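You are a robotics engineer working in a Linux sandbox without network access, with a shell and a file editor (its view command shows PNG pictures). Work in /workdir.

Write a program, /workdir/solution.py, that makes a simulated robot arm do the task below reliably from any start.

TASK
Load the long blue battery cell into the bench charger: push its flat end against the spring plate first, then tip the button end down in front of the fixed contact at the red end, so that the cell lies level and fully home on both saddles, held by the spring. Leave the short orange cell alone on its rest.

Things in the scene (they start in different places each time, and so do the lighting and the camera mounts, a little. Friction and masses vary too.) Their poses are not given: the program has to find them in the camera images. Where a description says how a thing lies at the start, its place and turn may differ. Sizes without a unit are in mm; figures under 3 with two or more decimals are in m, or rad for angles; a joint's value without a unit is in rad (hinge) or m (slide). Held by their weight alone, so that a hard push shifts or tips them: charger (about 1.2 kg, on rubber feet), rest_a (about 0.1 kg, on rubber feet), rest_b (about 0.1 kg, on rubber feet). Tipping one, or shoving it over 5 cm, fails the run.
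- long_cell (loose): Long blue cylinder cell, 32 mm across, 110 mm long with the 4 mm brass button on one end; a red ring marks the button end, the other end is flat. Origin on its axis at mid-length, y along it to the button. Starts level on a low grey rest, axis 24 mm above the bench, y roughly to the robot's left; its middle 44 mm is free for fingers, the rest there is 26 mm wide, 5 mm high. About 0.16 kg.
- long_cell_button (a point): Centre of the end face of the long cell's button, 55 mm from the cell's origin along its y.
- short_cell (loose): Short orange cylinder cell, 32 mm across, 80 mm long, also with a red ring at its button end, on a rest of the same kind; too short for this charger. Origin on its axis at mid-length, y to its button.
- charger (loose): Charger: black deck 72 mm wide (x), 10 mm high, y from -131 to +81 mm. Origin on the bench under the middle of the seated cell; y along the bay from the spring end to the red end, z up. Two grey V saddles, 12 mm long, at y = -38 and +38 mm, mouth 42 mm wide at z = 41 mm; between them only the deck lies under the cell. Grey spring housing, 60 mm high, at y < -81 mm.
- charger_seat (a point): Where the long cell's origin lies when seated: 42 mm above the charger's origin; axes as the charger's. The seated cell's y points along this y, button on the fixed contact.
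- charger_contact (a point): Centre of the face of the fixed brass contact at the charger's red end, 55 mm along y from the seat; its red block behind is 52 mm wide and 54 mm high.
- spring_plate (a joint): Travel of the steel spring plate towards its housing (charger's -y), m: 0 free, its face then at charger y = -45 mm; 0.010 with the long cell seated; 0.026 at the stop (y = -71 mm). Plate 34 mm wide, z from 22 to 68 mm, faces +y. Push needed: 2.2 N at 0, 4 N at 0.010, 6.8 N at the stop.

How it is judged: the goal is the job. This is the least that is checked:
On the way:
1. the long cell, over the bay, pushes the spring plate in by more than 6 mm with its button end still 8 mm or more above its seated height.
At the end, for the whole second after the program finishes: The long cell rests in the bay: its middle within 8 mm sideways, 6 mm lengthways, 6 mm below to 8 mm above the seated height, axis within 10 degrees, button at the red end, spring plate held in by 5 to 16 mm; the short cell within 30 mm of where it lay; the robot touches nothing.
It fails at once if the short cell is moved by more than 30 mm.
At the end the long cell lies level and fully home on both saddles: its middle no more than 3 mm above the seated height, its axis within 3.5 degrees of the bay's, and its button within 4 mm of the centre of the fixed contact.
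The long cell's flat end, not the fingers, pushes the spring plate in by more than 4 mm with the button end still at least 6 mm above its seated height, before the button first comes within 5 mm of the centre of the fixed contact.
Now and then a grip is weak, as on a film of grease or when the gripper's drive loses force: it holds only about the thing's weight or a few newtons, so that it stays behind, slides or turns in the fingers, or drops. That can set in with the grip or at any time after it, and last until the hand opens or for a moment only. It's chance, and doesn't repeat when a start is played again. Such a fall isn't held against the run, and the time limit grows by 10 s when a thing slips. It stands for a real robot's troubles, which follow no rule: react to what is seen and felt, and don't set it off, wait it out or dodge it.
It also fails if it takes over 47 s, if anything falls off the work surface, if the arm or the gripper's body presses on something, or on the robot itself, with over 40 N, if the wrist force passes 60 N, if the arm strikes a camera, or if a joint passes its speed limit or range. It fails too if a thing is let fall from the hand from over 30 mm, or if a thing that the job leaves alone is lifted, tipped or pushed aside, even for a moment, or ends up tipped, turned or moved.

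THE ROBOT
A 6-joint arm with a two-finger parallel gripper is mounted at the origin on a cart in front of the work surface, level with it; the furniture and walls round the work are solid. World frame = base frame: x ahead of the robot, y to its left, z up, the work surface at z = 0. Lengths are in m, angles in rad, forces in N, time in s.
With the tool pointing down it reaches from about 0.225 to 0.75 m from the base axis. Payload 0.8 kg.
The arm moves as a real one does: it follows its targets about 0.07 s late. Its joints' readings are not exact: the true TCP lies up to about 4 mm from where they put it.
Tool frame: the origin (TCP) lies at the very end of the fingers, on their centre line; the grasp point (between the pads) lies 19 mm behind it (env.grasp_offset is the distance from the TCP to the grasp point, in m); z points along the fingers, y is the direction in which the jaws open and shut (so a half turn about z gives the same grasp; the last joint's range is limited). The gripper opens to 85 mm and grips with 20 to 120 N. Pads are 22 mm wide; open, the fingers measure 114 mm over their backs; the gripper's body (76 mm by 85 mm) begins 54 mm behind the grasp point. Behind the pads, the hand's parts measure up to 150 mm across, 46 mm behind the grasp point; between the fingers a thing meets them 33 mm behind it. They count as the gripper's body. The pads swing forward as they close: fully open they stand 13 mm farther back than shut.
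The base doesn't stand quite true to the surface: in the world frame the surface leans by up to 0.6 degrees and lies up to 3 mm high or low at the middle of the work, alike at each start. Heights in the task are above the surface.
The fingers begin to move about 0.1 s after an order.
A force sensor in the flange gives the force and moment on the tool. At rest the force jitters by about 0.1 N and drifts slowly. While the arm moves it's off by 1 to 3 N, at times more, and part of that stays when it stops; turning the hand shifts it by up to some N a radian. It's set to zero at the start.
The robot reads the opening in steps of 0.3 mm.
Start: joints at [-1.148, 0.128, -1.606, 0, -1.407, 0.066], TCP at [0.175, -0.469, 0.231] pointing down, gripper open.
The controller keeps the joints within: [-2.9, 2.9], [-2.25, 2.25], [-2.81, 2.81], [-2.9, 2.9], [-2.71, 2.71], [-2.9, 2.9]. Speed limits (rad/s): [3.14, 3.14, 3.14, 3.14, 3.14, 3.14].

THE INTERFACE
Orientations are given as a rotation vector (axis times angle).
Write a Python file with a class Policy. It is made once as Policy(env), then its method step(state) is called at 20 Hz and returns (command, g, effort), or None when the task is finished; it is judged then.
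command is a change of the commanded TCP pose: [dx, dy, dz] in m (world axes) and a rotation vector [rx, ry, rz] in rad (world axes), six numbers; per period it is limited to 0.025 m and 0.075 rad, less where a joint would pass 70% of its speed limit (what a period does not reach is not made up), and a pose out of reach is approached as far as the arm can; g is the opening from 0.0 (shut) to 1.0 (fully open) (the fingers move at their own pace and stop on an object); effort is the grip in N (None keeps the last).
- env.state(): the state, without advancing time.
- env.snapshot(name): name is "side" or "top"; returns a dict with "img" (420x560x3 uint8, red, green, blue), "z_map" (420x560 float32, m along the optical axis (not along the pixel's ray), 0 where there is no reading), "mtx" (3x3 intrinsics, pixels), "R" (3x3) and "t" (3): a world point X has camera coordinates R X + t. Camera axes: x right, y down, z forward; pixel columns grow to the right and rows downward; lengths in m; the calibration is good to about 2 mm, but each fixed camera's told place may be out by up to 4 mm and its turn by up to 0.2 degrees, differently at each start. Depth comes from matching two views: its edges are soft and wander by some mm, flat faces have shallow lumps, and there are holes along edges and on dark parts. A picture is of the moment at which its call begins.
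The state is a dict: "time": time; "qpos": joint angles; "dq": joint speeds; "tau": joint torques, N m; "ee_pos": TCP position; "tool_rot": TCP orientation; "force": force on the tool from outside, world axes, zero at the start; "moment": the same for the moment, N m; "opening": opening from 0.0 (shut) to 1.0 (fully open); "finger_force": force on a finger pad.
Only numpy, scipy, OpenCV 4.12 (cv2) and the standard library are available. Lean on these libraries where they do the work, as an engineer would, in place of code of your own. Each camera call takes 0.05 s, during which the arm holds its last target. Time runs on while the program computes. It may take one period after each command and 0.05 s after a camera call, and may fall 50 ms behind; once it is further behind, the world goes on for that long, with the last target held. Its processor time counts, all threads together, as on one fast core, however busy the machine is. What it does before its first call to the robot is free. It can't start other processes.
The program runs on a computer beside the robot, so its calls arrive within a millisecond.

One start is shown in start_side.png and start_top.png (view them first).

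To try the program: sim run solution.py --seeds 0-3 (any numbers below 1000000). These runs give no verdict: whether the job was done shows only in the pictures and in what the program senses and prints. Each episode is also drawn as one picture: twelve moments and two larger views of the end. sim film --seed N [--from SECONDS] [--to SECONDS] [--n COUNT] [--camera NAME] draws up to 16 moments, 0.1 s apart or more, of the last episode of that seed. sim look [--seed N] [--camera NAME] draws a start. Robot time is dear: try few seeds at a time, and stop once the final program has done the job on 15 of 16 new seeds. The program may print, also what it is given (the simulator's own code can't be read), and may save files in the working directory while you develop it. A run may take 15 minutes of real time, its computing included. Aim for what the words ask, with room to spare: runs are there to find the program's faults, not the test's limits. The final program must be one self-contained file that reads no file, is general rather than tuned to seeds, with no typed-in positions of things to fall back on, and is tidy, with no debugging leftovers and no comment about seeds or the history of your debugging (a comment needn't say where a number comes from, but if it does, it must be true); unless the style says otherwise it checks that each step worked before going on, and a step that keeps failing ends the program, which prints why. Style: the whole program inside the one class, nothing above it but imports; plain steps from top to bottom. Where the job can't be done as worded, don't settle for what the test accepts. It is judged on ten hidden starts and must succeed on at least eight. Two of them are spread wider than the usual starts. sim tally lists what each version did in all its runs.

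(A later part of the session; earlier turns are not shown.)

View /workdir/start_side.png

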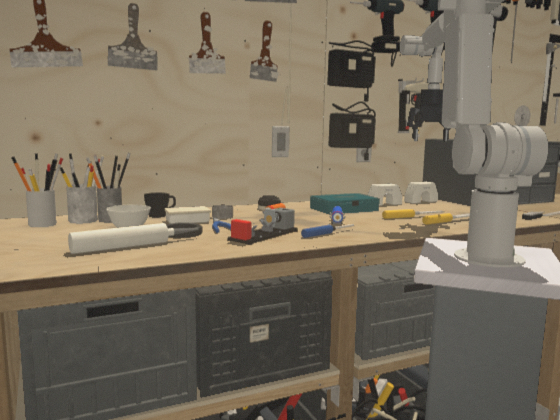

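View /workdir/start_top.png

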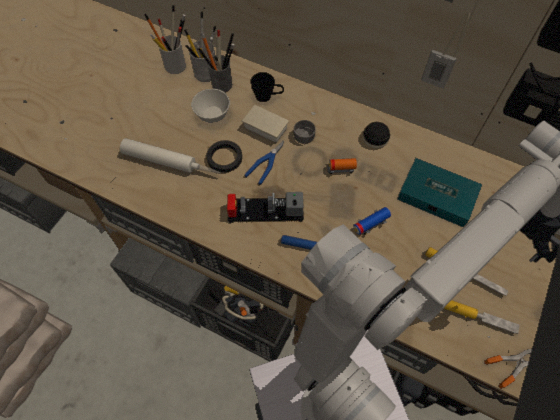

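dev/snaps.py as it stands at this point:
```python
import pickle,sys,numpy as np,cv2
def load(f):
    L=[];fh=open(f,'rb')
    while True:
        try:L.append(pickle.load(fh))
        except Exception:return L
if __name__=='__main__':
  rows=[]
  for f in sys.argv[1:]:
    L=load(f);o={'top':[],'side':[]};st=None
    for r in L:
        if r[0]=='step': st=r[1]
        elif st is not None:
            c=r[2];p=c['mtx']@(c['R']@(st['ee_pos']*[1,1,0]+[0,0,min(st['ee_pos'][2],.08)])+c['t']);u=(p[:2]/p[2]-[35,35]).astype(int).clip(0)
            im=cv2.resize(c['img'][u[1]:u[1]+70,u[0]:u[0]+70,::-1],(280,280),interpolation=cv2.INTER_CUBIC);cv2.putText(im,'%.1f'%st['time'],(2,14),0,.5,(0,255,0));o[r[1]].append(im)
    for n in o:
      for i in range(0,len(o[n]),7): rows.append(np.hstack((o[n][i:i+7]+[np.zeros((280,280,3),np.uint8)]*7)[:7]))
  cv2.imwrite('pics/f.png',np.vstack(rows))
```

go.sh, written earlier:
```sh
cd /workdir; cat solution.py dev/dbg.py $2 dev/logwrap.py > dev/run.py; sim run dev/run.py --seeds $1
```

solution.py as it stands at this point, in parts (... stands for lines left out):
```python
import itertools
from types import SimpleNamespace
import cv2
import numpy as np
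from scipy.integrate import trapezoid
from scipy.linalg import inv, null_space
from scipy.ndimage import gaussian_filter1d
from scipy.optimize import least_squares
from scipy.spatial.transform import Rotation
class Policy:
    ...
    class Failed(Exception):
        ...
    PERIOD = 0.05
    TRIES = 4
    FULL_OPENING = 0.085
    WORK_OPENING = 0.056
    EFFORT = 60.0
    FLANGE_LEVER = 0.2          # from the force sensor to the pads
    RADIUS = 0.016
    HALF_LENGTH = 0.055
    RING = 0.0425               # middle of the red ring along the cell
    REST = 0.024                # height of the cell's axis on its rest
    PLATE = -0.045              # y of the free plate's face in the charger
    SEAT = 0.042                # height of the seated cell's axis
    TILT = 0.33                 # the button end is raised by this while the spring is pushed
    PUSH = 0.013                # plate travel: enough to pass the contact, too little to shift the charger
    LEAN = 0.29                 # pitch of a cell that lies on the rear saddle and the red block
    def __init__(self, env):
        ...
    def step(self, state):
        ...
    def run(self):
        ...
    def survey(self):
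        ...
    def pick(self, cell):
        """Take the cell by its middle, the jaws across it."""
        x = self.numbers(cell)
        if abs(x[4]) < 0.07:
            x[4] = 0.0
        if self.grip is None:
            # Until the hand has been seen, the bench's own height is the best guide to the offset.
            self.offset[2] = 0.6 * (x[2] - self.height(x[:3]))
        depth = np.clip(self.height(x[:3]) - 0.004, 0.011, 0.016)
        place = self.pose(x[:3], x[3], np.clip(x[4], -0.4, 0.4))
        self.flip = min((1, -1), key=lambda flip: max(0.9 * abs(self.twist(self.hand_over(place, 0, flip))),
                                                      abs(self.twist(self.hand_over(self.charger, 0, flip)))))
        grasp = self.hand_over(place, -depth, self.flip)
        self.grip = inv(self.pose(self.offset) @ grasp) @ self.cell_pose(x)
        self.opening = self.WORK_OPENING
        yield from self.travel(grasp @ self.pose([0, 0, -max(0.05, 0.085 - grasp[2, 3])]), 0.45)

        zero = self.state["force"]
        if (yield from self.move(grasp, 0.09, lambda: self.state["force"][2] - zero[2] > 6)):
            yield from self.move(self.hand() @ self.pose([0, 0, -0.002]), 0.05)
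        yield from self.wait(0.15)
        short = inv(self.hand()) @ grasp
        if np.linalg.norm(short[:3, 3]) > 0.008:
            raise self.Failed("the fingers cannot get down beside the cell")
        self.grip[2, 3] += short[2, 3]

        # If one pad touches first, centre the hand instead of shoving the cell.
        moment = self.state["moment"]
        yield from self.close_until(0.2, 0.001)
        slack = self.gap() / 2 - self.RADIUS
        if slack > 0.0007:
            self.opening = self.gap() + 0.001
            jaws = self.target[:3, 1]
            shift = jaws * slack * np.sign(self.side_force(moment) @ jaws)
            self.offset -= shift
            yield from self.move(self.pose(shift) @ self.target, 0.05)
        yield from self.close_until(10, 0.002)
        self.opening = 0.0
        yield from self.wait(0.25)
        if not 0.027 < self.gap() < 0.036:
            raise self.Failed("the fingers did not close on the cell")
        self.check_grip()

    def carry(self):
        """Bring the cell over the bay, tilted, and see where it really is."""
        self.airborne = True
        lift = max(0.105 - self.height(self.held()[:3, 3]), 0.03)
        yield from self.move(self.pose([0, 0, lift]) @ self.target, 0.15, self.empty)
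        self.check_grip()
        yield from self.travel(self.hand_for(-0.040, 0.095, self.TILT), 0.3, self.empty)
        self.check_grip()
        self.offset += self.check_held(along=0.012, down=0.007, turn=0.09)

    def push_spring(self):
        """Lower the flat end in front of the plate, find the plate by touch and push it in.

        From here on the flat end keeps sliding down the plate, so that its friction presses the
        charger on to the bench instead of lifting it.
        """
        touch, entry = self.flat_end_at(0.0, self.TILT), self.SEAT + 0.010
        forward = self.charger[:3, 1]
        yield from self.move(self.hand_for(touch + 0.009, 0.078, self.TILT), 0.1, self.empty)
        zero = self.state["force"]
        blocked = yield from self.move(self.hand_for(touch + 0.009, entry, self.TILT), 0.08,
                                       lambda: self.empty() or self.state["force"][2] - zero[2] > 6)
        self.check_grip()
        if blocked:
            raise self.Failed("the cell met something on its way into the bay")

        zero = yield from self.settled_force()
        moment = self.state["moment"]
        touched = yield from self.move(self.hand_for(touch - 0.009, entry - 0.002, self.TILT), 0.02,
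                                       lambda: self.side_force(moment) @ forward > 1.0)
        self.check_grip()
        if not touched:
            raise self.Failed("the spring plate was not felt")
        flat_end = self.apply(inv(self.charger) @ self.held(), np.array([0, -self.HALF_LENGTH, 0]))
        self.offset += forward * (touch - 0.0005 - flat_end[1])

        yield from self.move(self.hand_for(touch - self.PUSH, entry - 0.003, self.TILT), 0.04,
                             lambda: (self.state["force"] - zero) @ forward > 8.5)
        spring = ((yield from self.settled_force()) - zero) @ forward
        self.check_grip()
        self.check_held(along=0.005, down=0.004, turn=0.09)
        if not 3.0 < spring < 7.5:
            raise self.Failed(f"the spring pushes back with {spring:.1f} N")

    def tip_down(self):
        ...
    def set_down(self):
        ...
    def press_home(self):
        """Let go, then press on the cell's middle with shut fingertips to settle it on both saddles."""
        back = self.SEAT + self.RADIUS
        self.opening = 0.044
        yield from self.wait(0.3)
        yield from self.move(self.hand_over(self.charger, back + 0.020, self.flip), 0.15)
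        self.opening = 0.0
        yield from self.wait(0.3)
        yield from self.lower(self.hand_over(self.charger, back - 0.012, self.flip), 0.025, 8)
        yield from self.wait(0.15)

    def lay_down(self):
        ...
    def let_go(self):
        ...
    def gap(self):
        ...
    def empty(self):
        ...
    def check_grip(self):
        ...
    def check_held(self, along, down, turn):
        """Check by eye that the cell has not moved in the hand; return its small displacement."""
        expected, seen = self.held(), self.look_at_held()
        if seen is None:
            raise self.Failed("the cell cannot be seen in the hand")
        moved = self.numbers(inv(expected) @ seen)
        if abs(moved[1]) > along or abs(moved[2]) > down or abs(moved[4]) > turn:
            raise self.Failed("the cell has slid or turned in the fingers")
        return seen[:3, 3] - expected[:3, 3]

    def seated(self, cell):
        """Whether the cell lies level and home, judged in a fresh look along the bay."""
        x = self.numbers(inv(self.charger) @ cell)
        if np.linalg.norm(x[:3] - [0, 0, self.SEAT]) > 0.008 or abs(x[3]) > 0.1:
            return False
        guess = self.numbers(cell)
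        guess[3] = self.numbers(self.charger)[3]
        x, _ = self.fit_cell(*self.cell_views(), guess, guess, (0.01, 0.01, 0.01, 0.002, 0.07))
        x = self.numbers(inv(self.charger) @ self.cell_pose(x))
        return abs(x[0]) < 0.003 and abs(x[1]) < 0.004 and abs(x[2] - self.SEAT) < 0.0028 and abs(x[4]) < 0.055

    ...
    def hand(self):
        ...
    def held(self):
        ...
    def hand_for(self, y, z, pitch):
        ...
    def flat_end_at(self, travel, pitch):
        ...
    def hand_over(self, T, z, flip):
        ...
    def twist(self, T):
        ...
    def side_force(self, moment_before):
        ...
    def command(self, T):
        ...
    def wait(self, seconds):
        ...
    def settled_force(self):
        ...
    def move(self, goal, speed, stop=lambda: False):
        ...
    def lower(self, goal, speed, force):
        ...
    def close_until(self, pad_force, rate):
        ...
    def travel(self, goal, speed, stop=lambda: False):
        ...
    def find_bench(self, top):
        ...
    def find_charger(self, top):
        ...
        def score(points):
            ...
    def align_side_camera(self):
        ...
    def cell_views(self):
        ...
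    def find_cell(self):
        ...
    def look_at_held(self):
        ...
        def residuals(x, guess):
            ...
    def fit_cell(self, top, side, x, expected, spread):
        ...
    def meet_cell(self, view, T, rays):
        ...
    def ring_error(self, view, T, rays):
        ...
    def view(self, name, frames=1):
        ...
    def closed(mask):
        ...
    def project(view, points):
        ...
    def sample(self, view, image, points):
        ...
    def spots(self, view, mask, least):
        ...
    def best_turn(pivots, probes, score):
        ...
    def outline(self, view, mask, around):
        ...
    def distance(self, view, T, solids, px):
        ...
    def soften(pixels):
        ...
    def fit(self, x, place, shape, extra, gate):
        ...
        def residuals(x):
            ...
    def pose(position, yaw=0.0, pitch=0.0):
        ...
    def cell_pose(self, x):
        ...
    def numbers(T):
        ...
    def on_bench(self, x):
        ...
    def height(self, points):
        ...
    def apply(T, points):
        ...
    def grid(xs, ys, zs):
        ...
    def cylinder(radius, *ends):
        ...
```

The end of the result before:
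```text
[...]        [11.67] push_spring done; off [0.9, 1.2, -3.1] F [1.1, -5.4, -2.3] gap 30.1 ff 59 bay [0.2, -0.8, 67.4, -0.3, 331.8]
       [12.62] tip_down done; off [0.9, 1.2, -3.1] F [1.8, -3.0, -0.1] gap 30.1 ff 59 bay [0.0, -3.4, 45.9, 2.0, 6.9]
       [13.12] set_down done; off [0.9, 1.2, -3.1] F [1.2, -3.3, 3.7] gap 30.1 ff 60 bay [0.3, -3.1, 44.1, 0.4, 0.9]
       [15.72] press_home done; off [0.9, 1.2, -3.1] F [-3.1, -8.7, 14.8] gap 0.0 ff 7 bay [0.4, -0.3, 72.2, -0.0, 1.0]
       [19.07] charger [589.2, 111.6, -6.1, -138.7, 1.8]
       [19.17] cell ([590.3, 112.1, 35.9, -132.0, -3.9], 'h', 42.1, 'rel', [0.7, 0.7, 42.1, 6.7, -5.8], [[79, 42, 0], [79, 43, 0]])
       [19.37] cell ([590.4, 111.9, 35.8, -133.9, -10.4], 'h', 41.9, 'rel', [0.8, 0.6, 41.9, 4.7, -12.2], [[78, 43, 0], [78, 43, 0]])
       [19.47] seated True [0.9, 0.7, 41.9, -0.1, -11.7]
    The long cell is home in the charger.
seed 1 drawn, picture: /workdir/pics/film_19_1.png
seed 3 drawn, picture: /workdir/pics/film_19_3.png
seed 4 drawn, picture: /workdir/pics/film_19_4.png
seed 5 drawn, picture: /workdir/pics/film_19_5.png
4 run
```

```bash
cd /workdir; cat > dev/ed.py <<'E'
s=open('/workdir/solution.py').read()
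def rep(a,b):
    global s
    assert s.count(a)==1,(s.count(a),a)
    s=s.replace(a,b)
def sect(a,b,new):
    global s
    i=s.index(a);j=s.index(b,i);s=s[:i]+new+s[j:]
def save(): open('/workdir/solution.py','w').write(s)
E
cd dev; python3 - <<'E'
from ed import *
rep('''            # Until the hand has been seen, the bench's own height is the best guide to the offset.
            self.offset[2] = 0.6 * (x[2] - self.height(x[:3]))
        depth = np.clip(self.height(x[:3]) - 0.004, 0.011, 0.016)
''','''            # Until the hand has been seen, take the bench to lie at the arm's z = 0.
            self.offset[2] = x[2] - self.height(x[:3])
        depth = np.clip(self.height(x[:3]) - 0.002, 0.012, self.env.grasp_offset)
''')
sect('''        zero = self.state["force"]
        if (yield from self.move(grasp, 0.09''','''        yield from self.wait(0.15)
        short''','''        zero = self.state["force"]
        for goal, speed in ((grasp @ self.pose([0, 0, -0.035]), 0.12), (grasp, 0.045)):
            if (yield from self.move(goal, speed, lambda: self.state["force"][2] - zero[2] > 5)):
                yield self.command(self.hand() @ self.pose([0, 0, -0.004]))
                break
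''')
rep('np.linalg.norm(short[:3, 3]) > 0.008','np.linalg.norm(short[:3, 3]) > 0.009')
rep('entry, self.TILT), 0.08,','entry, self.TILT), 0.05,')
rep('back - 0.012, self.flip), 0.025, 8)','back - 0.014, self.flip), 0.025, 6)')
rep('along=0.012, down=0.007, turn=0.09','along=0.012, down=0.007, turn=0.08')
rep('along=0.005, down=0.004, turn=0.09','along=0.005, down=0.004, turn=0.15')
sect('''        moved = self.numbers(inv(expected) @ seen)''','''    def seated''','''        ring = np.array([0, self.RING, 0])
        shift = self.apply(seen, ring) - self.apply(expected, ring)
        moved = abs(shift @ expected[:3, :3])
        if moved[1] > along or moved[2] > down or abs(self.numbers(inv(expected) @ seen)[4]) > turn:
            raise self.Failed("the cell has slid or turned in the fingers")
        return shift

''')
rep('has not moved in the hand; return its small displacement."""','has not moved in the hand; return its ring\'s small displacement."""')
rep('abs(x[0]) < 0.003 and','abs(x[0]) < 0.0035 and')
save()
E
cat > inj1.py <<'E'

_Q=Policy
class Policy(_Q):
    # dev only: false alarms at the hover, then after the push
    n=0;k=0
    def carry(s):
        yield from super().carry(); s.n+=1
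        if s.n==1: raise s.Failed('INJECTED hover')
    def push_spring(s):
        yield from super().push_spring(); s.k+=1
        if s.k==1: raise s.Failed('INJECTED push')
E
sh go.sh 1,6 dev/inj1.py
```

```text
seed 1: stopped at 44.18 s: the program stopped with an error, or used up its computing time (44.18 s, 0.38 s of it while the program computed)
  peaks (forces smoothed over 0.04 s; joint_speed as a share of its limit): {'wrist_N': 14.27, 'joint_speed': 0.36}
  printed:
    Traceback (most recent call last):
      File "/workdir/dev/run.py", line 726, in step
        o = super().step(st); _pk.dump(('step', st, o, s.target), s.env.f); return o
      File "/workdir/dev/run.py", line 62, in step
        return next(self.job, None)
      File "/workdir/dev/run.py", line 87, in run
        if self.seated(cell):
           ~~~~~~~~~~~^^^^^^
      File "/workdir/dev/run.py", line 696, in seated
        s.m=[];o=super().seated(c); s.say('seated',o,s.m and _r(s.numbers(inv(s.charger)@s.cell_pose(s.x)))); return o
                 ~~~~~~~~~~~~~~^^^
      File "/workdir/dev/run.py", line 290, in seated
        x, _ = self.fit_cell(*self.cell_views(), guess, guess, (0.01, 0.01, 0.01, 0.002, 0.07))
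                              ~~~~~~~~~~~~~~~^^
      File "/workdir/dev/run.py", line 434, in cell_views
        views = self.view("top"), self.view("side")
                ~~~~~~~~~^^^^^^^
      File "/workdir/dev/run.py", line 527, in view
        shots = [self.env.snapshot(name) for _ in range(frames)]
                 ~~~~~~~~~~~~~~~~~^^^^^^
      File "/workdir/dev/run.py", line 722, in snapshot
        c = s.env.snapshot(n); _pk.dump(('snap', n, c), s.f); return c
                               ~~~~~~~~^^^^^^^^^^^^^^^^^^^^^
    OSError: [Errno 27] File too large
    /workdir/data/r17796_1563.pkl
       [0.20] charger [497.0, -48.2, -0.7, 267.1, 5.6]
       [0.30] cell ([640.7, -276.2, 21.6, 342.1, 0.1], 'h', 24.0, 'rel', [78.4, -257.7, 24.0, 75.0, -5.7], [[57, 21, 7]])
       [0.50] cell ([640.5, -276.2, 21.6, 341.8, 0.1], 'h', 24.0, 'rel', [78.2, -257.7, 24.0, 74.7, -5.7], [[57, 22, 7]])
       [5.85] pick done; off [-1.9, -0.7, -2.4] F [-1.6, 0.4, 4.3] gap 29.8 ff 59 bay [-0.36, 0.86, -1.11, -0.0, -1.17, 0.87]
       [8.32] held [-0.3, 1.4, -2.6, 0.4, -14.3] [[29, 26, 9], [25, 12, 0], [26, 11, 0]]
       [8.32] carry done; off [-2.8, 1.5, -5.0] F [0.3, -1.7, -3.5] gap 29.8 ff 59 bay [-0.2, 14.3, 110.9, 1.0, 328.6]
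    8.2 s: INJECTED hover.
       [8.70] held [-0.1, -0.0, 0.5, 0.7, -16.7] [[28, 28, 9], [25, 14, 0], [23, 13, 0]]
       [10.30] lay_down done; off [-2.8, 1.5, -5.0] F [-3.4, 1.5, 5.0] gap 29.8 ff 60 bay [-0.1, 11.3, 57.9, 0.4, 289.5]
       [13.20] charger [497.3, -47.8, -0.7, 263.6, 5.6]
       [13.30] cell ([493.9, -33.5, 57.4, 279.1, 318.4], 'h', 58.0, 'rel', [0.3, 15.0, 58.0, 16.5, 312.8], [[67, 12, 9], [58, 9, 0]])
       [13.50] cell ([494.0, -33.6, 57.2, 277.5, 316.9], 'h', 57.8, 'rel', [0.4, 14.9, 57.8, 14.8, 311.3], [[68, 13, 8], [58, 6, 0]])
       [13.50] seated False []
       [18.45] pick done; off [-2.8, 1.5, -5.0] F [-2.6, -2.9, 0.9] gap 29.8 ff 59 bay [-0.17, 0.42, -1.69, 0.31, -1.19, 0.99]
       [19.70] held [0.4, -0.2, -0.2, -0.4, -24.4] [[28, 18, 10], [25, 4, 0], [23, 10, 0]]
       [19.70] carry done; off [-2.5, 1.8, -6.2] F [-0.1, -1.6, -4.0] gap 29.8 ff 59 bay [0.6, 11.6, 112.2, -0.0, 328.6]
       [22.51] held [0.5, 1.2, -2.3, 0.5, 49.1] [[27, 20, 9], [28, 7, 0], [28, 20, 0]]
       [22.51] push_spring done; off [-2.4, 1.5, -6.2] F [-0.7, 3.2, -2.4] gap 29.8 ff 59 bay [0.0, -0.9, 67.1, -0.1, 329.8]
    22.4 s: INJECTED push.
       [22.86] held [0.7, 1.1, -2.5, 0.5, 53.8] [[27, 21, 9], [25, 5, 0], [25, 21, 0]]
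       [24.16] lay_down done; off [-2.4, 1.5, -6.2] F [-2.1, 0.7, 3.0] gap 29.8 ff 60 bay [0.1, 10.8, 55.7, 0.1, 289.1]
       [27.06] charger [497.1, -48.0, -0.7, 264.7, 5.6]
       [27.16] cell ([492.5, -27.6, 50.6, 291.2, 535.2], 'h', 51.2, 'rel', [0.7, 21.2, 51.2, 28.1, 529.5], [[62, 15, 9], [52, 3, 0]])
       [27.36] cell ([492.3, -27.6, 51.0, 291.3, 530.4], 'h', 51.7, 'rel', [0.5, 21.2, 51.7, 28.1, 524.8], [[61, 15, 9], [50, 2, 0]])
       [27.36] seated False []
       [32.31] pick done; off [-2.4, 1.5, -6.2] F [-0.0, -1.5, -3.0] gap 30.6 ff 31 bay [-0.2, 0.46, -1.67, 0.37, -1.23, 0.92]
       [33.82] held [-0.7, -3.2, -0.1, 1.0, -12.3] [[24, 24, 9], [21, 8, 0], [19, 20, 0]]
       [33.82] carry done; off [-2.4, -1.5, -7.8] F [-0.3, -0.8, -3.1] gap 29.8 ff 61 bay [-0.6, 9.2, 111.9, 0.5, 329.3]
       [36.63] held [0.9, 0.6, -2.9, 0.6, 58.9] [[22, 19, 7], [22, 7, 0], [18, 17, 0]]
       [36.63] push_spring done; off [-2.4, -1.6, -7.8] F [-1.3, 3.6, -1.6] gap 29.8 ff 61 bay [0.0, -1.0, 67.1, -0.1, 329.7]
       [37.58] tip_down done; off [-2.4, -1.6, -7.8] F [-2.4, 5.8, 0.6] gap 29.8 ff 61 bay [-0.1, -3.2, 45.6, 2.0, 4.5]
       [38.33] set_down done; off [-2.4, -1.6, -7.8] F [-6.0, 5.5, 8.5] gap 29.8 ff 62 bay [0.8, -3.3, 41.6, 0.9, -2.2]
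       [41.38] press_home done; off [-2.4, -1.6, -7.8] F [-5.1, -0.1, 14.3] gap 0.0 ff 7 bay [0.0, -0.4, 64.5, 0.0, 129.5]
       [43.83] charger [496.5, -47.7, -0.7, 268.4, 5.6]
       [43.93] cell ([498.1, -46.5, 42.1, 266.5, 9.2], 'h', 42.8, 'rel', [1.7, 1.0, 42.8, -1.9, 3.6], [[69, 19, 0], [69, 19, 0]])
       [44.13] cell ([498.4, -46.9, 41.6, 262.8, 2.2], 'h', 42.3, 'rel', [1.9, 0.6, 42.3, -5.6, -3.4], [[68, 19, 0], [69, 19, 0]])
seed 6: stopped at 48.84 s: the program stopped with an error, or used up its computing time (48.84 s, 0.54 s of it while the program computed)
  peaks (forces smoothed over 0.04 s; joint_speed as a share of its limit): {'wrist_N': 16.18, 'joint_speed': 0.33}
  printed:
    Traceback (most recent call last):
      File "/workdir/dev/run.py", line 726, in step
        o = super().step(st); _pk.dump(('step', st, o, s.target), s.env.f); return o
      File "/workdir/dev/run.py", line 62, in step
        return next(self.job, None)
      File "/workdir/dev/run.py", line 87, in run
        if self.seated(cell):
           ~~~~~~~~~~~^^^^^^
      File "/workdir/dev/run.py", line 696, in seated
        s.m=[];o=super().seated(c); s.say('seated',o,s.m and _r(s.numbers(inv(s.charger)@s.cell_pose(s.x)))); return o
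                 ~~~~~~~~~~~~~~^^^
      File "/workdir/dev/run.py", line 290, in seated
        x, _ = self.fit_cell(*self.cell_views(), guess, guess, (0.01, 0.01, 0.01, 0.002, 0.07))
                              ~~~~~~~~~~~~~~~^^
      File "/workdir/dev/run.py", line 434, in cell_views
        views = self.view("top"), self.view("side")
                ~~~~~~~~~^^^^^^^
      File "/workdir/dev/run.py", line 527, in view
        shots = [self.env.snapshot(name) for _ in range(frames)]
                 ~~~~~~~~~~~~~~~~~^^^^^^
      File "/workdir/dev/run.py", line 722, in snapshot
        c = s.env.snapshot(n); _pk.dump(('snap', n, c), s.f); return c
                               ~~~~~~~~^^^^^^^^^^^^^^^^^^^^^
    OSError: [Errno 27] File too large
    /workdir/data/r17796_1565.pkl
       [0.20] charger [543.4, -28.6, 4.3, -73.2, -0.1]
       [0.30] cell ([512.6, -244.9, 28.3, -371.3, -0.2], 'h', 24.0, 'rel', [-14.9, -218.0, 24.0, -298.1, -0.5], [[69, 43, 0]])
       [0.50] cell ([512.7, -244.8, 28.3, -366.2, -0.2], 'h', 24.0, 'rel', [-14.8, -217.8, 24.0, -293.1, -0.5], [[61, 38, 0]])
       [6.60] pick done; off [1.0, -0.4, 4.3] F [-8.8, -7.0, 3.9] gap 30.1 ff 59 bay [-0.39, 0.53, -1.63, 0.0, -0.99, -1.59]
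       [8.88] held [-1.6, 1.8, -1.4, 0.3, 8.3] [[32, 37, 8], [31, 29, 5], [28, 29, 0]]
       [8.88] carry done; off [-0.5, 1.8, 3.9] F [-6.4, -8.4, -2.2] gap 30.1 ff 59 bay [-1.7, 13.9, 112.9, 0.7, 330.5]
    8.7 s: INJECTED hover.
       [9.25] held [0.0, 0.1, -0.7, 0.0, 21.8] [[36, 42, 8], [35, 39, 8], [35, 44, 8]]
       [10.95] lay_down done; off [-0.5, 1.8, 3.9] F [-9.1, -6.4, 6.7] gap 30.1 ff 60 bay [0.2, 11.0, 57.4, -0.1, 291.2]
       [14.85] charger [543.7, -28.4, 4.3, -77.3, -0.1]
       [14.95] cell ([546.2, -6.6, 56.5, -85.7, 537.0], 'h', 52.3, 'rel', [0.8, 21.9, 52.3, -9.1, 537.1], [[59, 40, 8], [55, 7, 0]])
       [15.15] cell ([546.1, -6.6, 56.4, -88.4, 533.2], 'h', 52.1, 'rel', [0.7, 21.9, 52.1, -11.8, 533.3], [[52, 40, 8], [49, 7, 0]])
       [15.15] seated False []
       [20.95] pick done; off [-0.5, 1.8, 3.9] F [-6.8, -8.6, 0.1] gap 30.1 ff 59 bay [-0.17, 0.48, -1.64, 0.45, -1.1, -1.87]
       [22.43] held [0.6, -1.0, -0.2, -0.0, -6.6] [[24, 40, 7], [24, 19, 0], [24, 18, 0]]
       [22.43] carry done; off [0.0, 0.9, 3.1] F [-6.7, -8.2, -2.0] gap 30.1 ff 59 bay [0.7, 11.4, 112.5, 0.4, 331.4]
       [25.20] held [-0.4, 2.0, 0.4, 0.7, -14.2] [[16, 40, 7], [17, 38, 7], [21, 18, 0]]
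       [25.20] push_spring done; off [-0.1, -0.3, 3.1] F [-6.2, -4.0, -1.0] gap 30.1 ff 59 bay [0.2, -1.0, 67.2, -0.2, 331.5]
    25.0 s: INJECTED push.
       [25.58] held [-0.4, 1.6, 0.5, 0.7, -13.8] [[16, 39, 8], [15, 38, 8], [18, 17, 0]]
       [26.78] lay_down done; off [-0.1, -0.3, 3.1] F [-8.4, -5.2, 5.5] gap 30.1 ff 60 bay [0.1, 11.0, 58.2, -0.1, 290.9]
       [30.68] charger [544.1, -28.6, 4.3, -81.5, -0.1]
       [30.78] cell ([545.7, -11.0, 63.3, -68.7, 305.1], 'h', 59.0, 'rel', [0.2, 17.7, 59.0, 12.4, 305.2], [[59, 38, 8], [60, 23, 0]])
       [30.98] cell ([545.7, -11.0, 63.4, -69.8, 308.0], 'h', 59.1, 'rel', [0.2, 17.7, 59.1, 11.3, 308.1], [[61, 38, 9], [55, 22, 0]])
       [30.98] seated False []
       [36.83] pick done; off [-0.1, -0.3, 3.1] F [-8.4, -9.3, 1.0] gap 30.1 ff 59 bay [-0.12, 0.45, -1.65, 0.35, -1.09, -1.79]
       [38.16] held [-0.0, 0.5, -0.9, 0.2, 8.4] [[32, 37, 6], [32, 36, 5], [31, 35, 3]]
       [38.16] carry done; off [-0.0, 0.3, 2.8] F [-6.2, -8.2, -2.8] gap 30.1 ff 59 bay [0.2, 11.9, 113.0, -0.5, 330.8]
       [40.89] held [-0.6, -0.1, -2.7, 0.8, 5.4] [[25, 42, 8], [25, 39, 8], [29, 42, 4]]
       [40.89] push_spring done; off [-0.2, -1.8, 2.8] F [-6.2, -3.4, -1.4] gap 29.8 ff 62 bay [0.1, -1.0, 67.2, -0.2, 331.5]
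       [41.84] tip_down done; off [-0.2, -1.8, 2.8] F [-7.9, -4.1, 2.2] gap 29.8 ff 63 bay [0.7, -3.4, 46.8, 1.9, 6.2]
       [42.24] set_down done; off [-0.2, -1.8, 2.8] F [-11.1, -3.7, 8.0] gap 29.8 ff 63 bay [0.6, -3.2, 45.8, 0.2, 0.7]
       [45.09] press_home done; off [-0.2, -1.8, 2.8] F [-10.8, -9.3, 15.7] gap 0.0 ff 8 bay [0.4, -0.3, 69.8, 0.1, 0.9]
       [48.49] charger [543.7, -33.5, 4.3, -72.5, -0.1]
       [48.59] cell ([544.6, -31.7, 46.6, -68.4, -2.2], 'h', 42.4, 'rel', [0.8, 1.8, 42.4, 4.2, -2.1], [[68, 36, 0], [68, 36, 0]])
       [48.79] cell ([544.3, -31.7, 46.6, -68.0, -4.1], 'h', 42.4, 'rel', [0.6, 1.8, 42.4, 4.5, -4.0], [[61, 36, 0], [62, 36, 0]])
seed 1 drawn, picture: /workdir/pics/film_21_1.png
seed 6 drawn, picture: /workdir/pics/film_21_6.png
2 run
```

```bash
cd /workdir; python3 - <<'E'
import sys;sys.path.insert(0,'dev')
from snaps import *
np.set_printoptions(suppress=True,precision=2,linewidth=200)
p0=None
for r in load('data/r17796_1565.pkl'):
    if r[0]=='step' and 38.9<r[1]['time']<42.6:
        s=r[1];p0=s['ee_pos'] if p0 is None else p0;print(round(s['time'],2),(s['ee_pos']-p0)*1e3,s['force'],s['moment'])
E
python3 dev/snaps.py data/r17796_1565.pkl; sim film --seed 6 --from 38 --to 46 --n 16 --camera side
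```

View /workdir/pics/f.png

```text
38.91 [0. 0. 0.] [-5.84 -8.02 -2.71] [-0.57  0.3  -0.32]
38.96 [-0.14  0.03 -2.58] [-6.82 -7.94 -2.24] [-0.56  0.28 -0.32]
39.01 [-0.17  0.05 -5.01] [-6.66 -8.09 -2.27] [-0.56  0.29 -0.32]
39.06 [-0.14  0.06 -7.36] [-6.78 -7.61 -2.25] [-0.56  0.28 -0.31]
39.11 [-0.1   0.07 -9.69] [-7.06 -8.   -2.28] [-0.55  0.3  -0.32]
39.16 [ -0.09   0.08 -12.01] [-6.62 -8.05 -1.69] [-0.57  0.28 -0.32]
39.21 [ -0.14   0.05 -14.14] [-6.55 -8.32 -2.26] [-0.58  0.28 -0.31]
39.26 [ -0.27  -0.01 -15.69] [-6.97 -7.86 -2.31] [-0.58  0.29 -0.3 ]
39.31 [ -0.38  -0.07 -16.35] [-6.59 -8.11 -2.75] [-0.56  0.29 -0.3 ]
39.36 [ -0.37  -0.13 -16.38] [-6.55 -8.29 -2.2 ] [-0.55  0.28 -0.31]
39.41 [ -0.37  -0.18 -16.38] [-6.68 -8.09 -2.42] [-0.56  0.28 -0.31]
39.46 [ -0.37  -0.21 -16.38] [-6.53 -7.91 -2.07] [-0.56  0.28 -0.31]
39.51 [ -0.37  -0.24 -16.38] [-6.66 -8.11 -2.2 ] [-0.56  0.29 -0.31]
39.56 [ -0.38  -0.27 -16.38] [-7.07 -7.85 -2.37] [-0.55  0.29 -0.32]
39.61 [ -0.38  -0.46 -16.38] [-7.06 -8.24 -2.36] [-0.55  0.29 -0.32]
39.66 [ -0.38  -0.99 -16.38] [-6.81 -7.91 -2.25] [-0.56  0.29 -0.32]
39.71 [ -0.38  -1.86 -16.38] [-6.74 -8.05 -2.91] [-0.54  0.29 -0.31]
39.76 [ -0.39  -2.88 -16.39] [-6.84 -7.9  -2.44] [-0.55  0.29 -0.31]
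39.81 [ -0.43  -3.88 -16.34] [-6.53 -8.2  -2.63] [-0.56  0.29 -0.3 ]
39.86 [ -0.49  -4.83 -16.32] [-6.9  -8.01 -2.29] [-0.55  0.28 -0.3 ]
39.91 [ -0.53  -5.77 -16.37] [-6.46 -7.92 -2.97] [-0.55  0.29 -0.31]
39.96 [ -0.55  -6.69 -16.47] [-6.6  -8.06 -2.48] [-0.55  0.28 -0.31]
40.01 [ -0.63  -7.42 -16.57] [-6.19 -5.66 -2.2 ] [-0.14  0.24 -0.3 ]
40.06 [ -0.71  -8.05 -16.64] [-6.35 -6.1  -2.  ] [-0.15  0.26 -0.3 ]
40.11 [ -0.73  -8.49 -16.73] [-6.41 -5.53 -1.71] [-0.11  0.27 -0.31]
40.16 [ -0.79  -9.13 -16.87] [-6.4  -5.18 -1.33] [-0.06  0.27 -0.3 ]
40.21 [ -0.89 -10.36 -17.1 ] [-6.28 -4.87 -1.51] [-0.01  0.26 -0.3 ]
40.26 [ -1.   -12.09 -17.42] [-6.27 -4.55 -1.46] [ 0.04  0.24 -0.29]
40.31 [ -1.15 -14.05 -17.8 ] [-6.52 -4.27 -1.41] [ 0.1   0.24 -0.3 ]
40.36 [ -1.33 -16.09 -18.19] [-6.03 -4.28 -1.74] [ 0.14  0.22 -0.3 ]
40.41 [ -1.48 -17.9  -18.53] [-6.39 -4.36 -1.8 ] [ 0.18  0.23 -0.29]
40.46 [ -1.59 -19.19 -18.79] [-6.4 -3.7 -1.8] [ 0.21  0.22 -0.3 ]
40.51 [ -1.64 -19.8  -18.9 ] [-6.08 -3.83 -1.43] [ 0.22  0.21 -0.29]
40.56 [ -1.65 -19.92 -18.91] [-6.32 -3.45 -1.51] [ 0.25  0.21 -0.29]
40.61 [ -1.66 -19.95 -18.92] [-6.08 -3.3  -1.62] [ 0.25  0.21 -0.29]
40.66 [ -1.67 -19.99 -18.92] [-6.16 -3.36 -1.46] [ 0.26  0.22 -0.29]
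40.71 [ -1.68 -20.02 -18.93] [-6.2  -3.41 -1.43] [ 0.25  0.21 -0.3 ]
40.94 [ -1.72 -20.17 -18.96] [-5.82 -3.29 -1.83] [ 0.28  0.18 -0.3 ]
40.99 [ -1.77 -20.58 -19.11] [-5.54 -3.89 -1.38] [ 0.27  0.16 -0.29]
41.04 [ -1.63 -21.28 -19.74] [-6.68 -3.41 -1.92] [ 0.31  0.33 -0.3 ]
41.09 [ -1.56 -22.07 -20.96] [-6.6  -3.59 -1.9 ] [ 0.32  0.29 -0.31]
41.14 [ -1.59 -22.6  -22.37] [-6.88 -3.8  -1.59] [ 0.35  0.29 -0.33]
41.19 [ -1.65 -22.86 -23.75] [-6.31 -3.04 -1.15] [ 0.38  0.25 -0.33]
41.24 [ -1.68 -23.09 -25.12] [-6.95 -3.57 -1.02] [ 0.39  0.27 -0.34]
41.29 [ -1.69 -23.43 -26.5 ] [-6.49 -3.39 -0.98] [ 0.41  0.27 -0.35]
41.34 [ -1.69 -23.84 -27.9 ] [-6.15 -3.24 -1.16] [ 0.43  0.26 -0.35]
41.39 [ -1.7  -24.29 -29.31] [-6.63 -3.7  -0.49] [ 0.43  0.26 -0.37]
41.44 [ -1.69 -24.77 -30.72] [-6.46 -3.8  -0.58] [ 0.45  0.24 -0.37]
41.49 [ -1.69 -25.26 -32.1 ] [-6.89 -3.95 -1.42] [ 0.47  0.27 -0.38]
41.54 [ -1.69 -25.75 -33.34] [-6.58 -3.61 -0.96] [ 0.51  0.29 -0.39]
41.59 [ -1.7  -26.22 -34.48] [-7.03 -3.71 -1.06] [ 0.53  0.3  -0.41]
41.64 [ -1.63 -26.74 -35.7 ] [-6.83 -4.25 -1.45] [ 0.52  0.25 -0.41]
41.69 [ -1.51 -27.35 -37.  ] [-6.47 -4.14 -0.51] [ 0.48  0.21 -0.4 ]
41.74 [ -1.45 -28.   -38.33] [-6.78 -4.63  0.31] [ 0.35  0.28 -0.41]
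41.79 [ -1.56 -28.42 -39.52] [-7.34 -4.5   1.81] [ 0.49  0.41 -0.44]
41.84 [ -1.75 -28.42 -40.38] [-7.93 -4.12  2.19] [ 0.39  0.47 -0.47]
41.89 [ -1.84 -28.34 -40.78] [-8.46 -5.3   2.58] [ 0.27  0.52 -0.5 ]
41.94 [ -1.79 -28.33 -40.84] [-8.76 -4.52  2.9 ] [ 0.36  0.54 -0.5 ]
41.99 [ -1.77 -28.33 -40.84] [-8.73 -4.84  2.81] [ 0.34  0.56 -0.49]
42.04 [ -1.77 -28.32 -40.87] [-8.43 -4.45  3.22] [ 0.36  0.55 -0.49]
42.09 [ -1.77 -28.32 -40.91] [-8.78 -4.29  3.28] [ 0.38  0.55 -0.49]
42.14 [ -1.78 -28.32 -40.95] [-8.51 -4.25  3.76] [ 0.39  0.54 -0.49]
42.19 [ -1.79 -28.31 -41.07] [-8.99 -3.99  4.28] [ 0.42  0.61 -0.5 ]
42.24 [ -1.87 -28.32 -41.35] [-11.08  -3.72   8.03] [ 0.4   0.95 -0.54]
42.29 [ -2.09 -28.33 -41.67] [-13.13  -4.12  11.01] [ 0.38  1.32 -0.54]
42.34 [ -2.14 -28.33 -41.73] [-13.12  -4.25  11.97] [ 0.37  1.38 -0.54]
42.39 [ -1.81 -28.75 -42.18] [-6.38 -9.17  0.68] [-0.26  0.2  -0.4 ]
42.44 [ -1.41 -29.38 -42.68] [-6.31 -9.3   0.49] [-0.28  0.18 -0.4 ]
42.49 [ -1.6  -29.61 -43.  ] [-6.81 -9.31 -0.18] [-0.28  0.2  -0.4 ]
42.54 [ -1.72 -29.74 -43.16] [-6.36 -9.13 -0.23] [-0.27  0.19 -0.41]
42.59 [ -1.75 -29.78 -43.19] [-6.56 -8.99 -0.08] [-0.26  0.2  -0.39]
picture: /workdir/pics/part_0_6.png
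```

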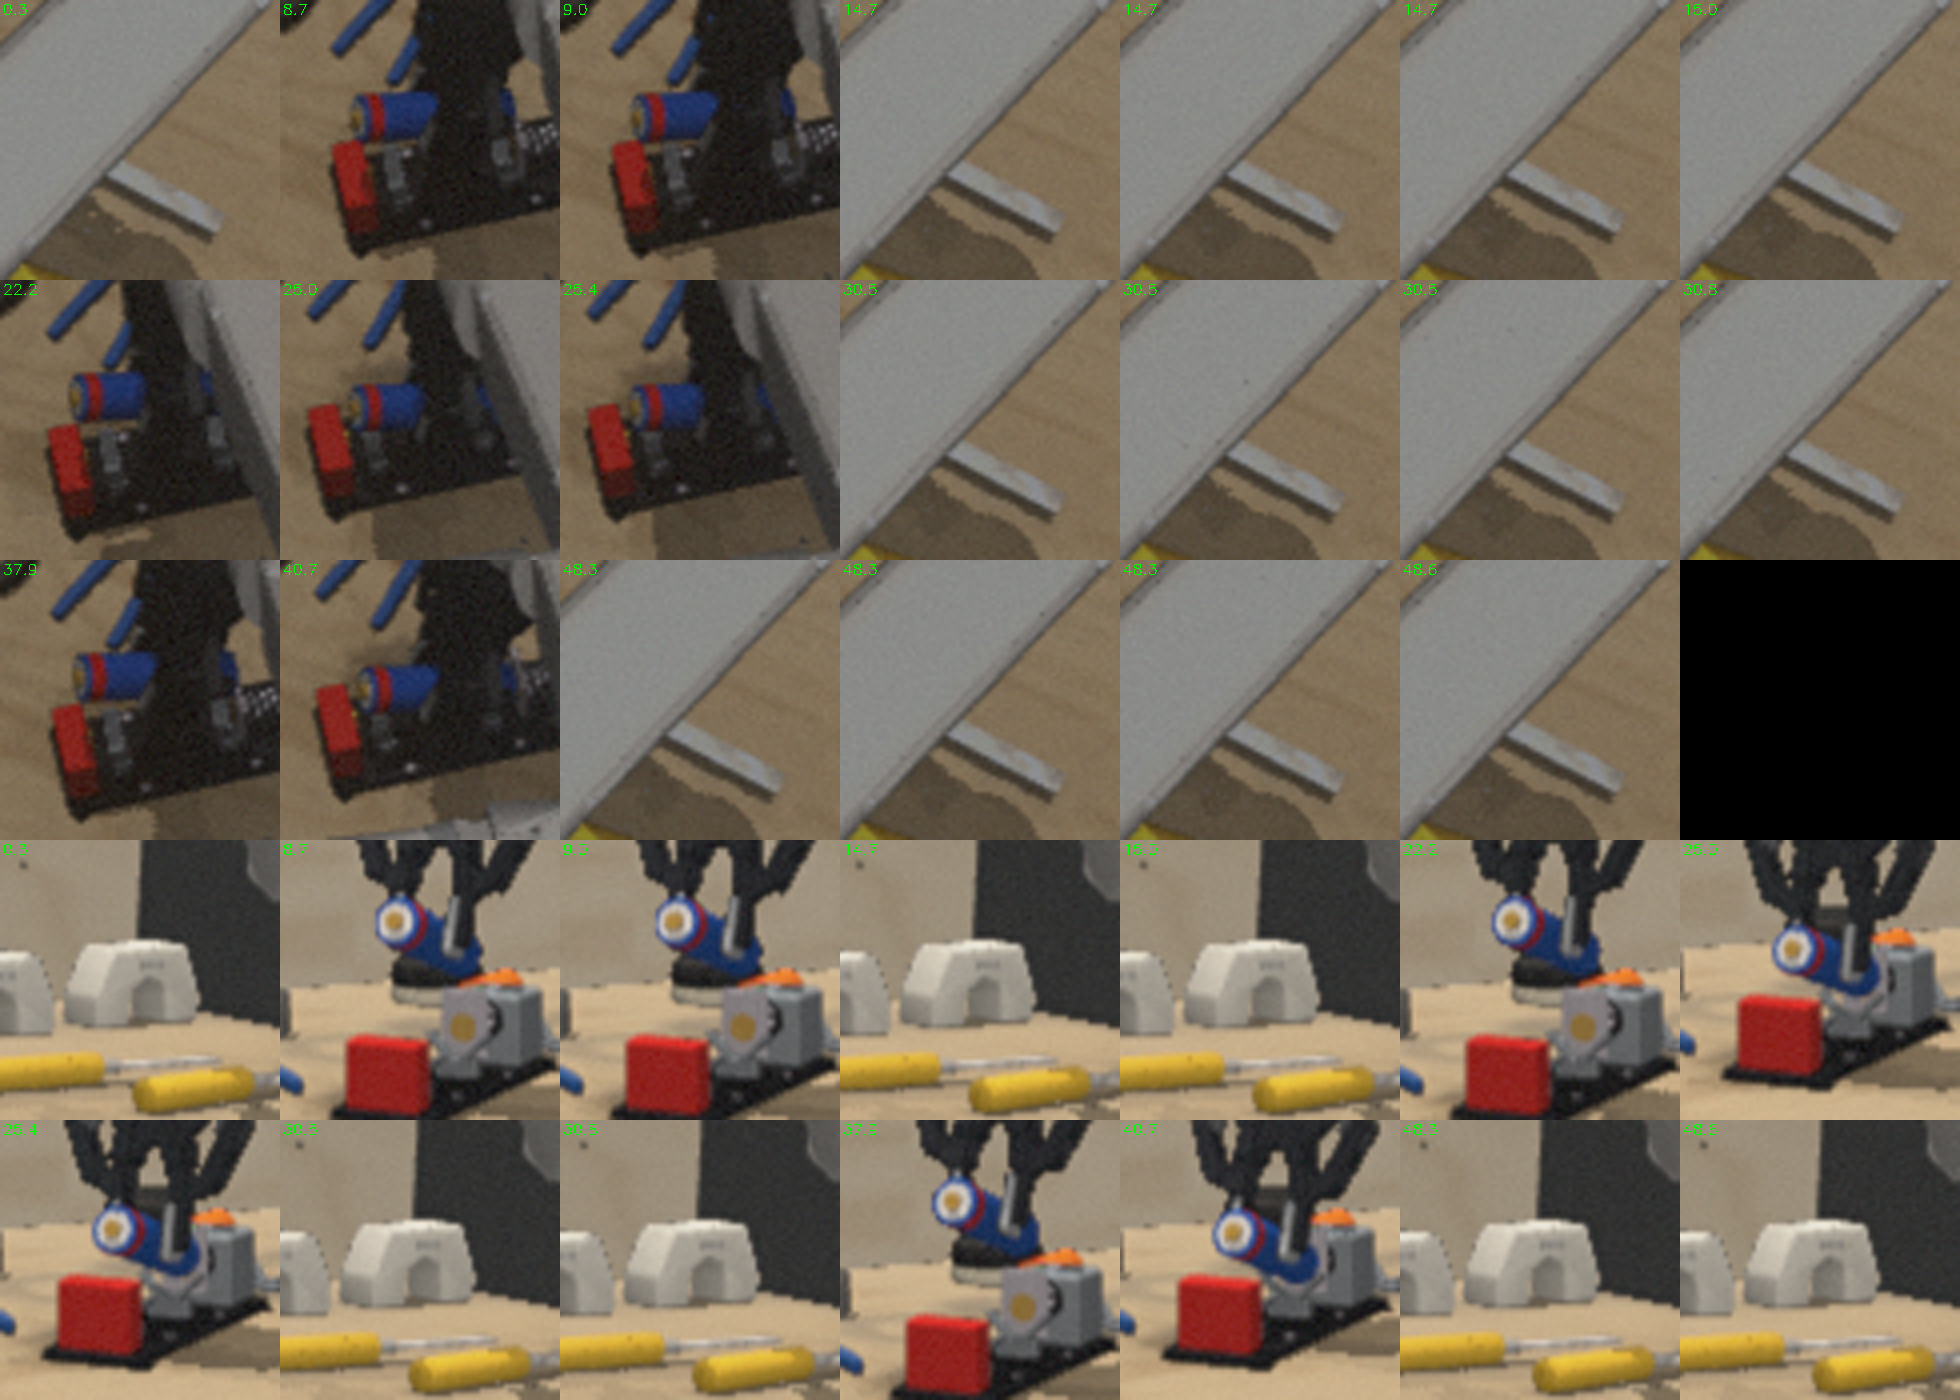

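```bash
cd /workdir; cat > dev/t5.py <<'E'
import sys,numpy as np
sys.path.insert(0,'/workdir')
from solution import Policy
from snaps import load
np.set_printoptions(suppress=True,linewidth=200,precision=1)
class Env:
    def snapshot(s,n): return s.c[n]
for f in sys.argv[1:]:
    L=load(f);e=Env();p=Policy(e);e.c={'top':L[0][2],'side':L[2][2]}
    top=p.view('top');p.find_bench(top);p.find_charger(top);o=[];t=0;last=-1
    for r in L:
        if r[0]=='step':t=r[1]['time']
        elif r[1]=='top' and t-last>.5:
            last=t;e.c['top']=r[2];v=p.view('top');x=np.zeros(2)
            for g in(4,2,1): x,m=p.fit(x,lambda x:p.charger@p.pose([*x,0]),[(v,v.red,[p.block])],lambda x,T:[],g)
            o.append('%.1f:%.1f'%(t,x[1]*1e3))
    print(f,*o)
E
python3 dev/t5.py data/r17796* data/r17531* data/r17140* data/r16497*
```

```text
data/r17796_1563.pkl 0.0:-0.5 8.1:-0.1 13.1:2.0 19.6:0.3 22.3:-0.3 26.9:1.9 33.6:-0.5 36.4:-0.5 43.7:0.0
data/r17796_1565.pkl 0.0:-0.1 8.7:0.7 14.7:0.5 22.2:0.9 25.0:0.4 30.5:0.8 37.9:0.7 40.7:0.2 48.3:-4.4
data/r17531_1476.pkl 0.0:-0.5 7.6:-0.5 10.2:-0.2 17.2:0.3
data/r17531_1478.pkl 0.0:-0.2 7.0:0.3 9.5:-0.1 16.4:0.0
data/r17531_1479.pkl 0.0:0.2 7.2:1.1 9.7:-0.1 16.5:0.2
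data/r17531_1481.pkl 0.0:-0.0 8.9:-0.1 11.4:-0.1 18.9:0.2
data/r17140_1319.pkl 0.0:-0.0 7.8:-0.1 10.5:-0.0 16.0:0.4
data/r17140_1323.pkl 0.0:-0.5 7.9:-0.1 10.6:-0.4 16.1:-7.7
data/r17140_1326.pkl 0.0:0.1 8.5:0.2 11.3:0.0 17.3:0.3
data/r17140_1327.pkl 0.0:0.2 7.6:0.7 10.2:0.1 15.4:-5.5
data/r16497_1120.pkl 0.0:-0.0 2.5:-0.0 8.4:0.0 9.4:-0.2 10.4:-0.1 11.5:-0.1 12.8:-4.1 14.9:-3.9
data/r16497_1121.pkl 0.0:-0.5 2.5:-0.8 8.2:-0.1 9.3:2.2 10.3:-0.6 11.4:-13.9 13.1:-7.5 15.2:2.6
data/r16497_1123.pkl 0.0:0.1 2.3:0.1 8.1:0.3 9.2:0.3 10.2:0.0 11.2:0.1 12.7:0.0 14.7:0.4
```

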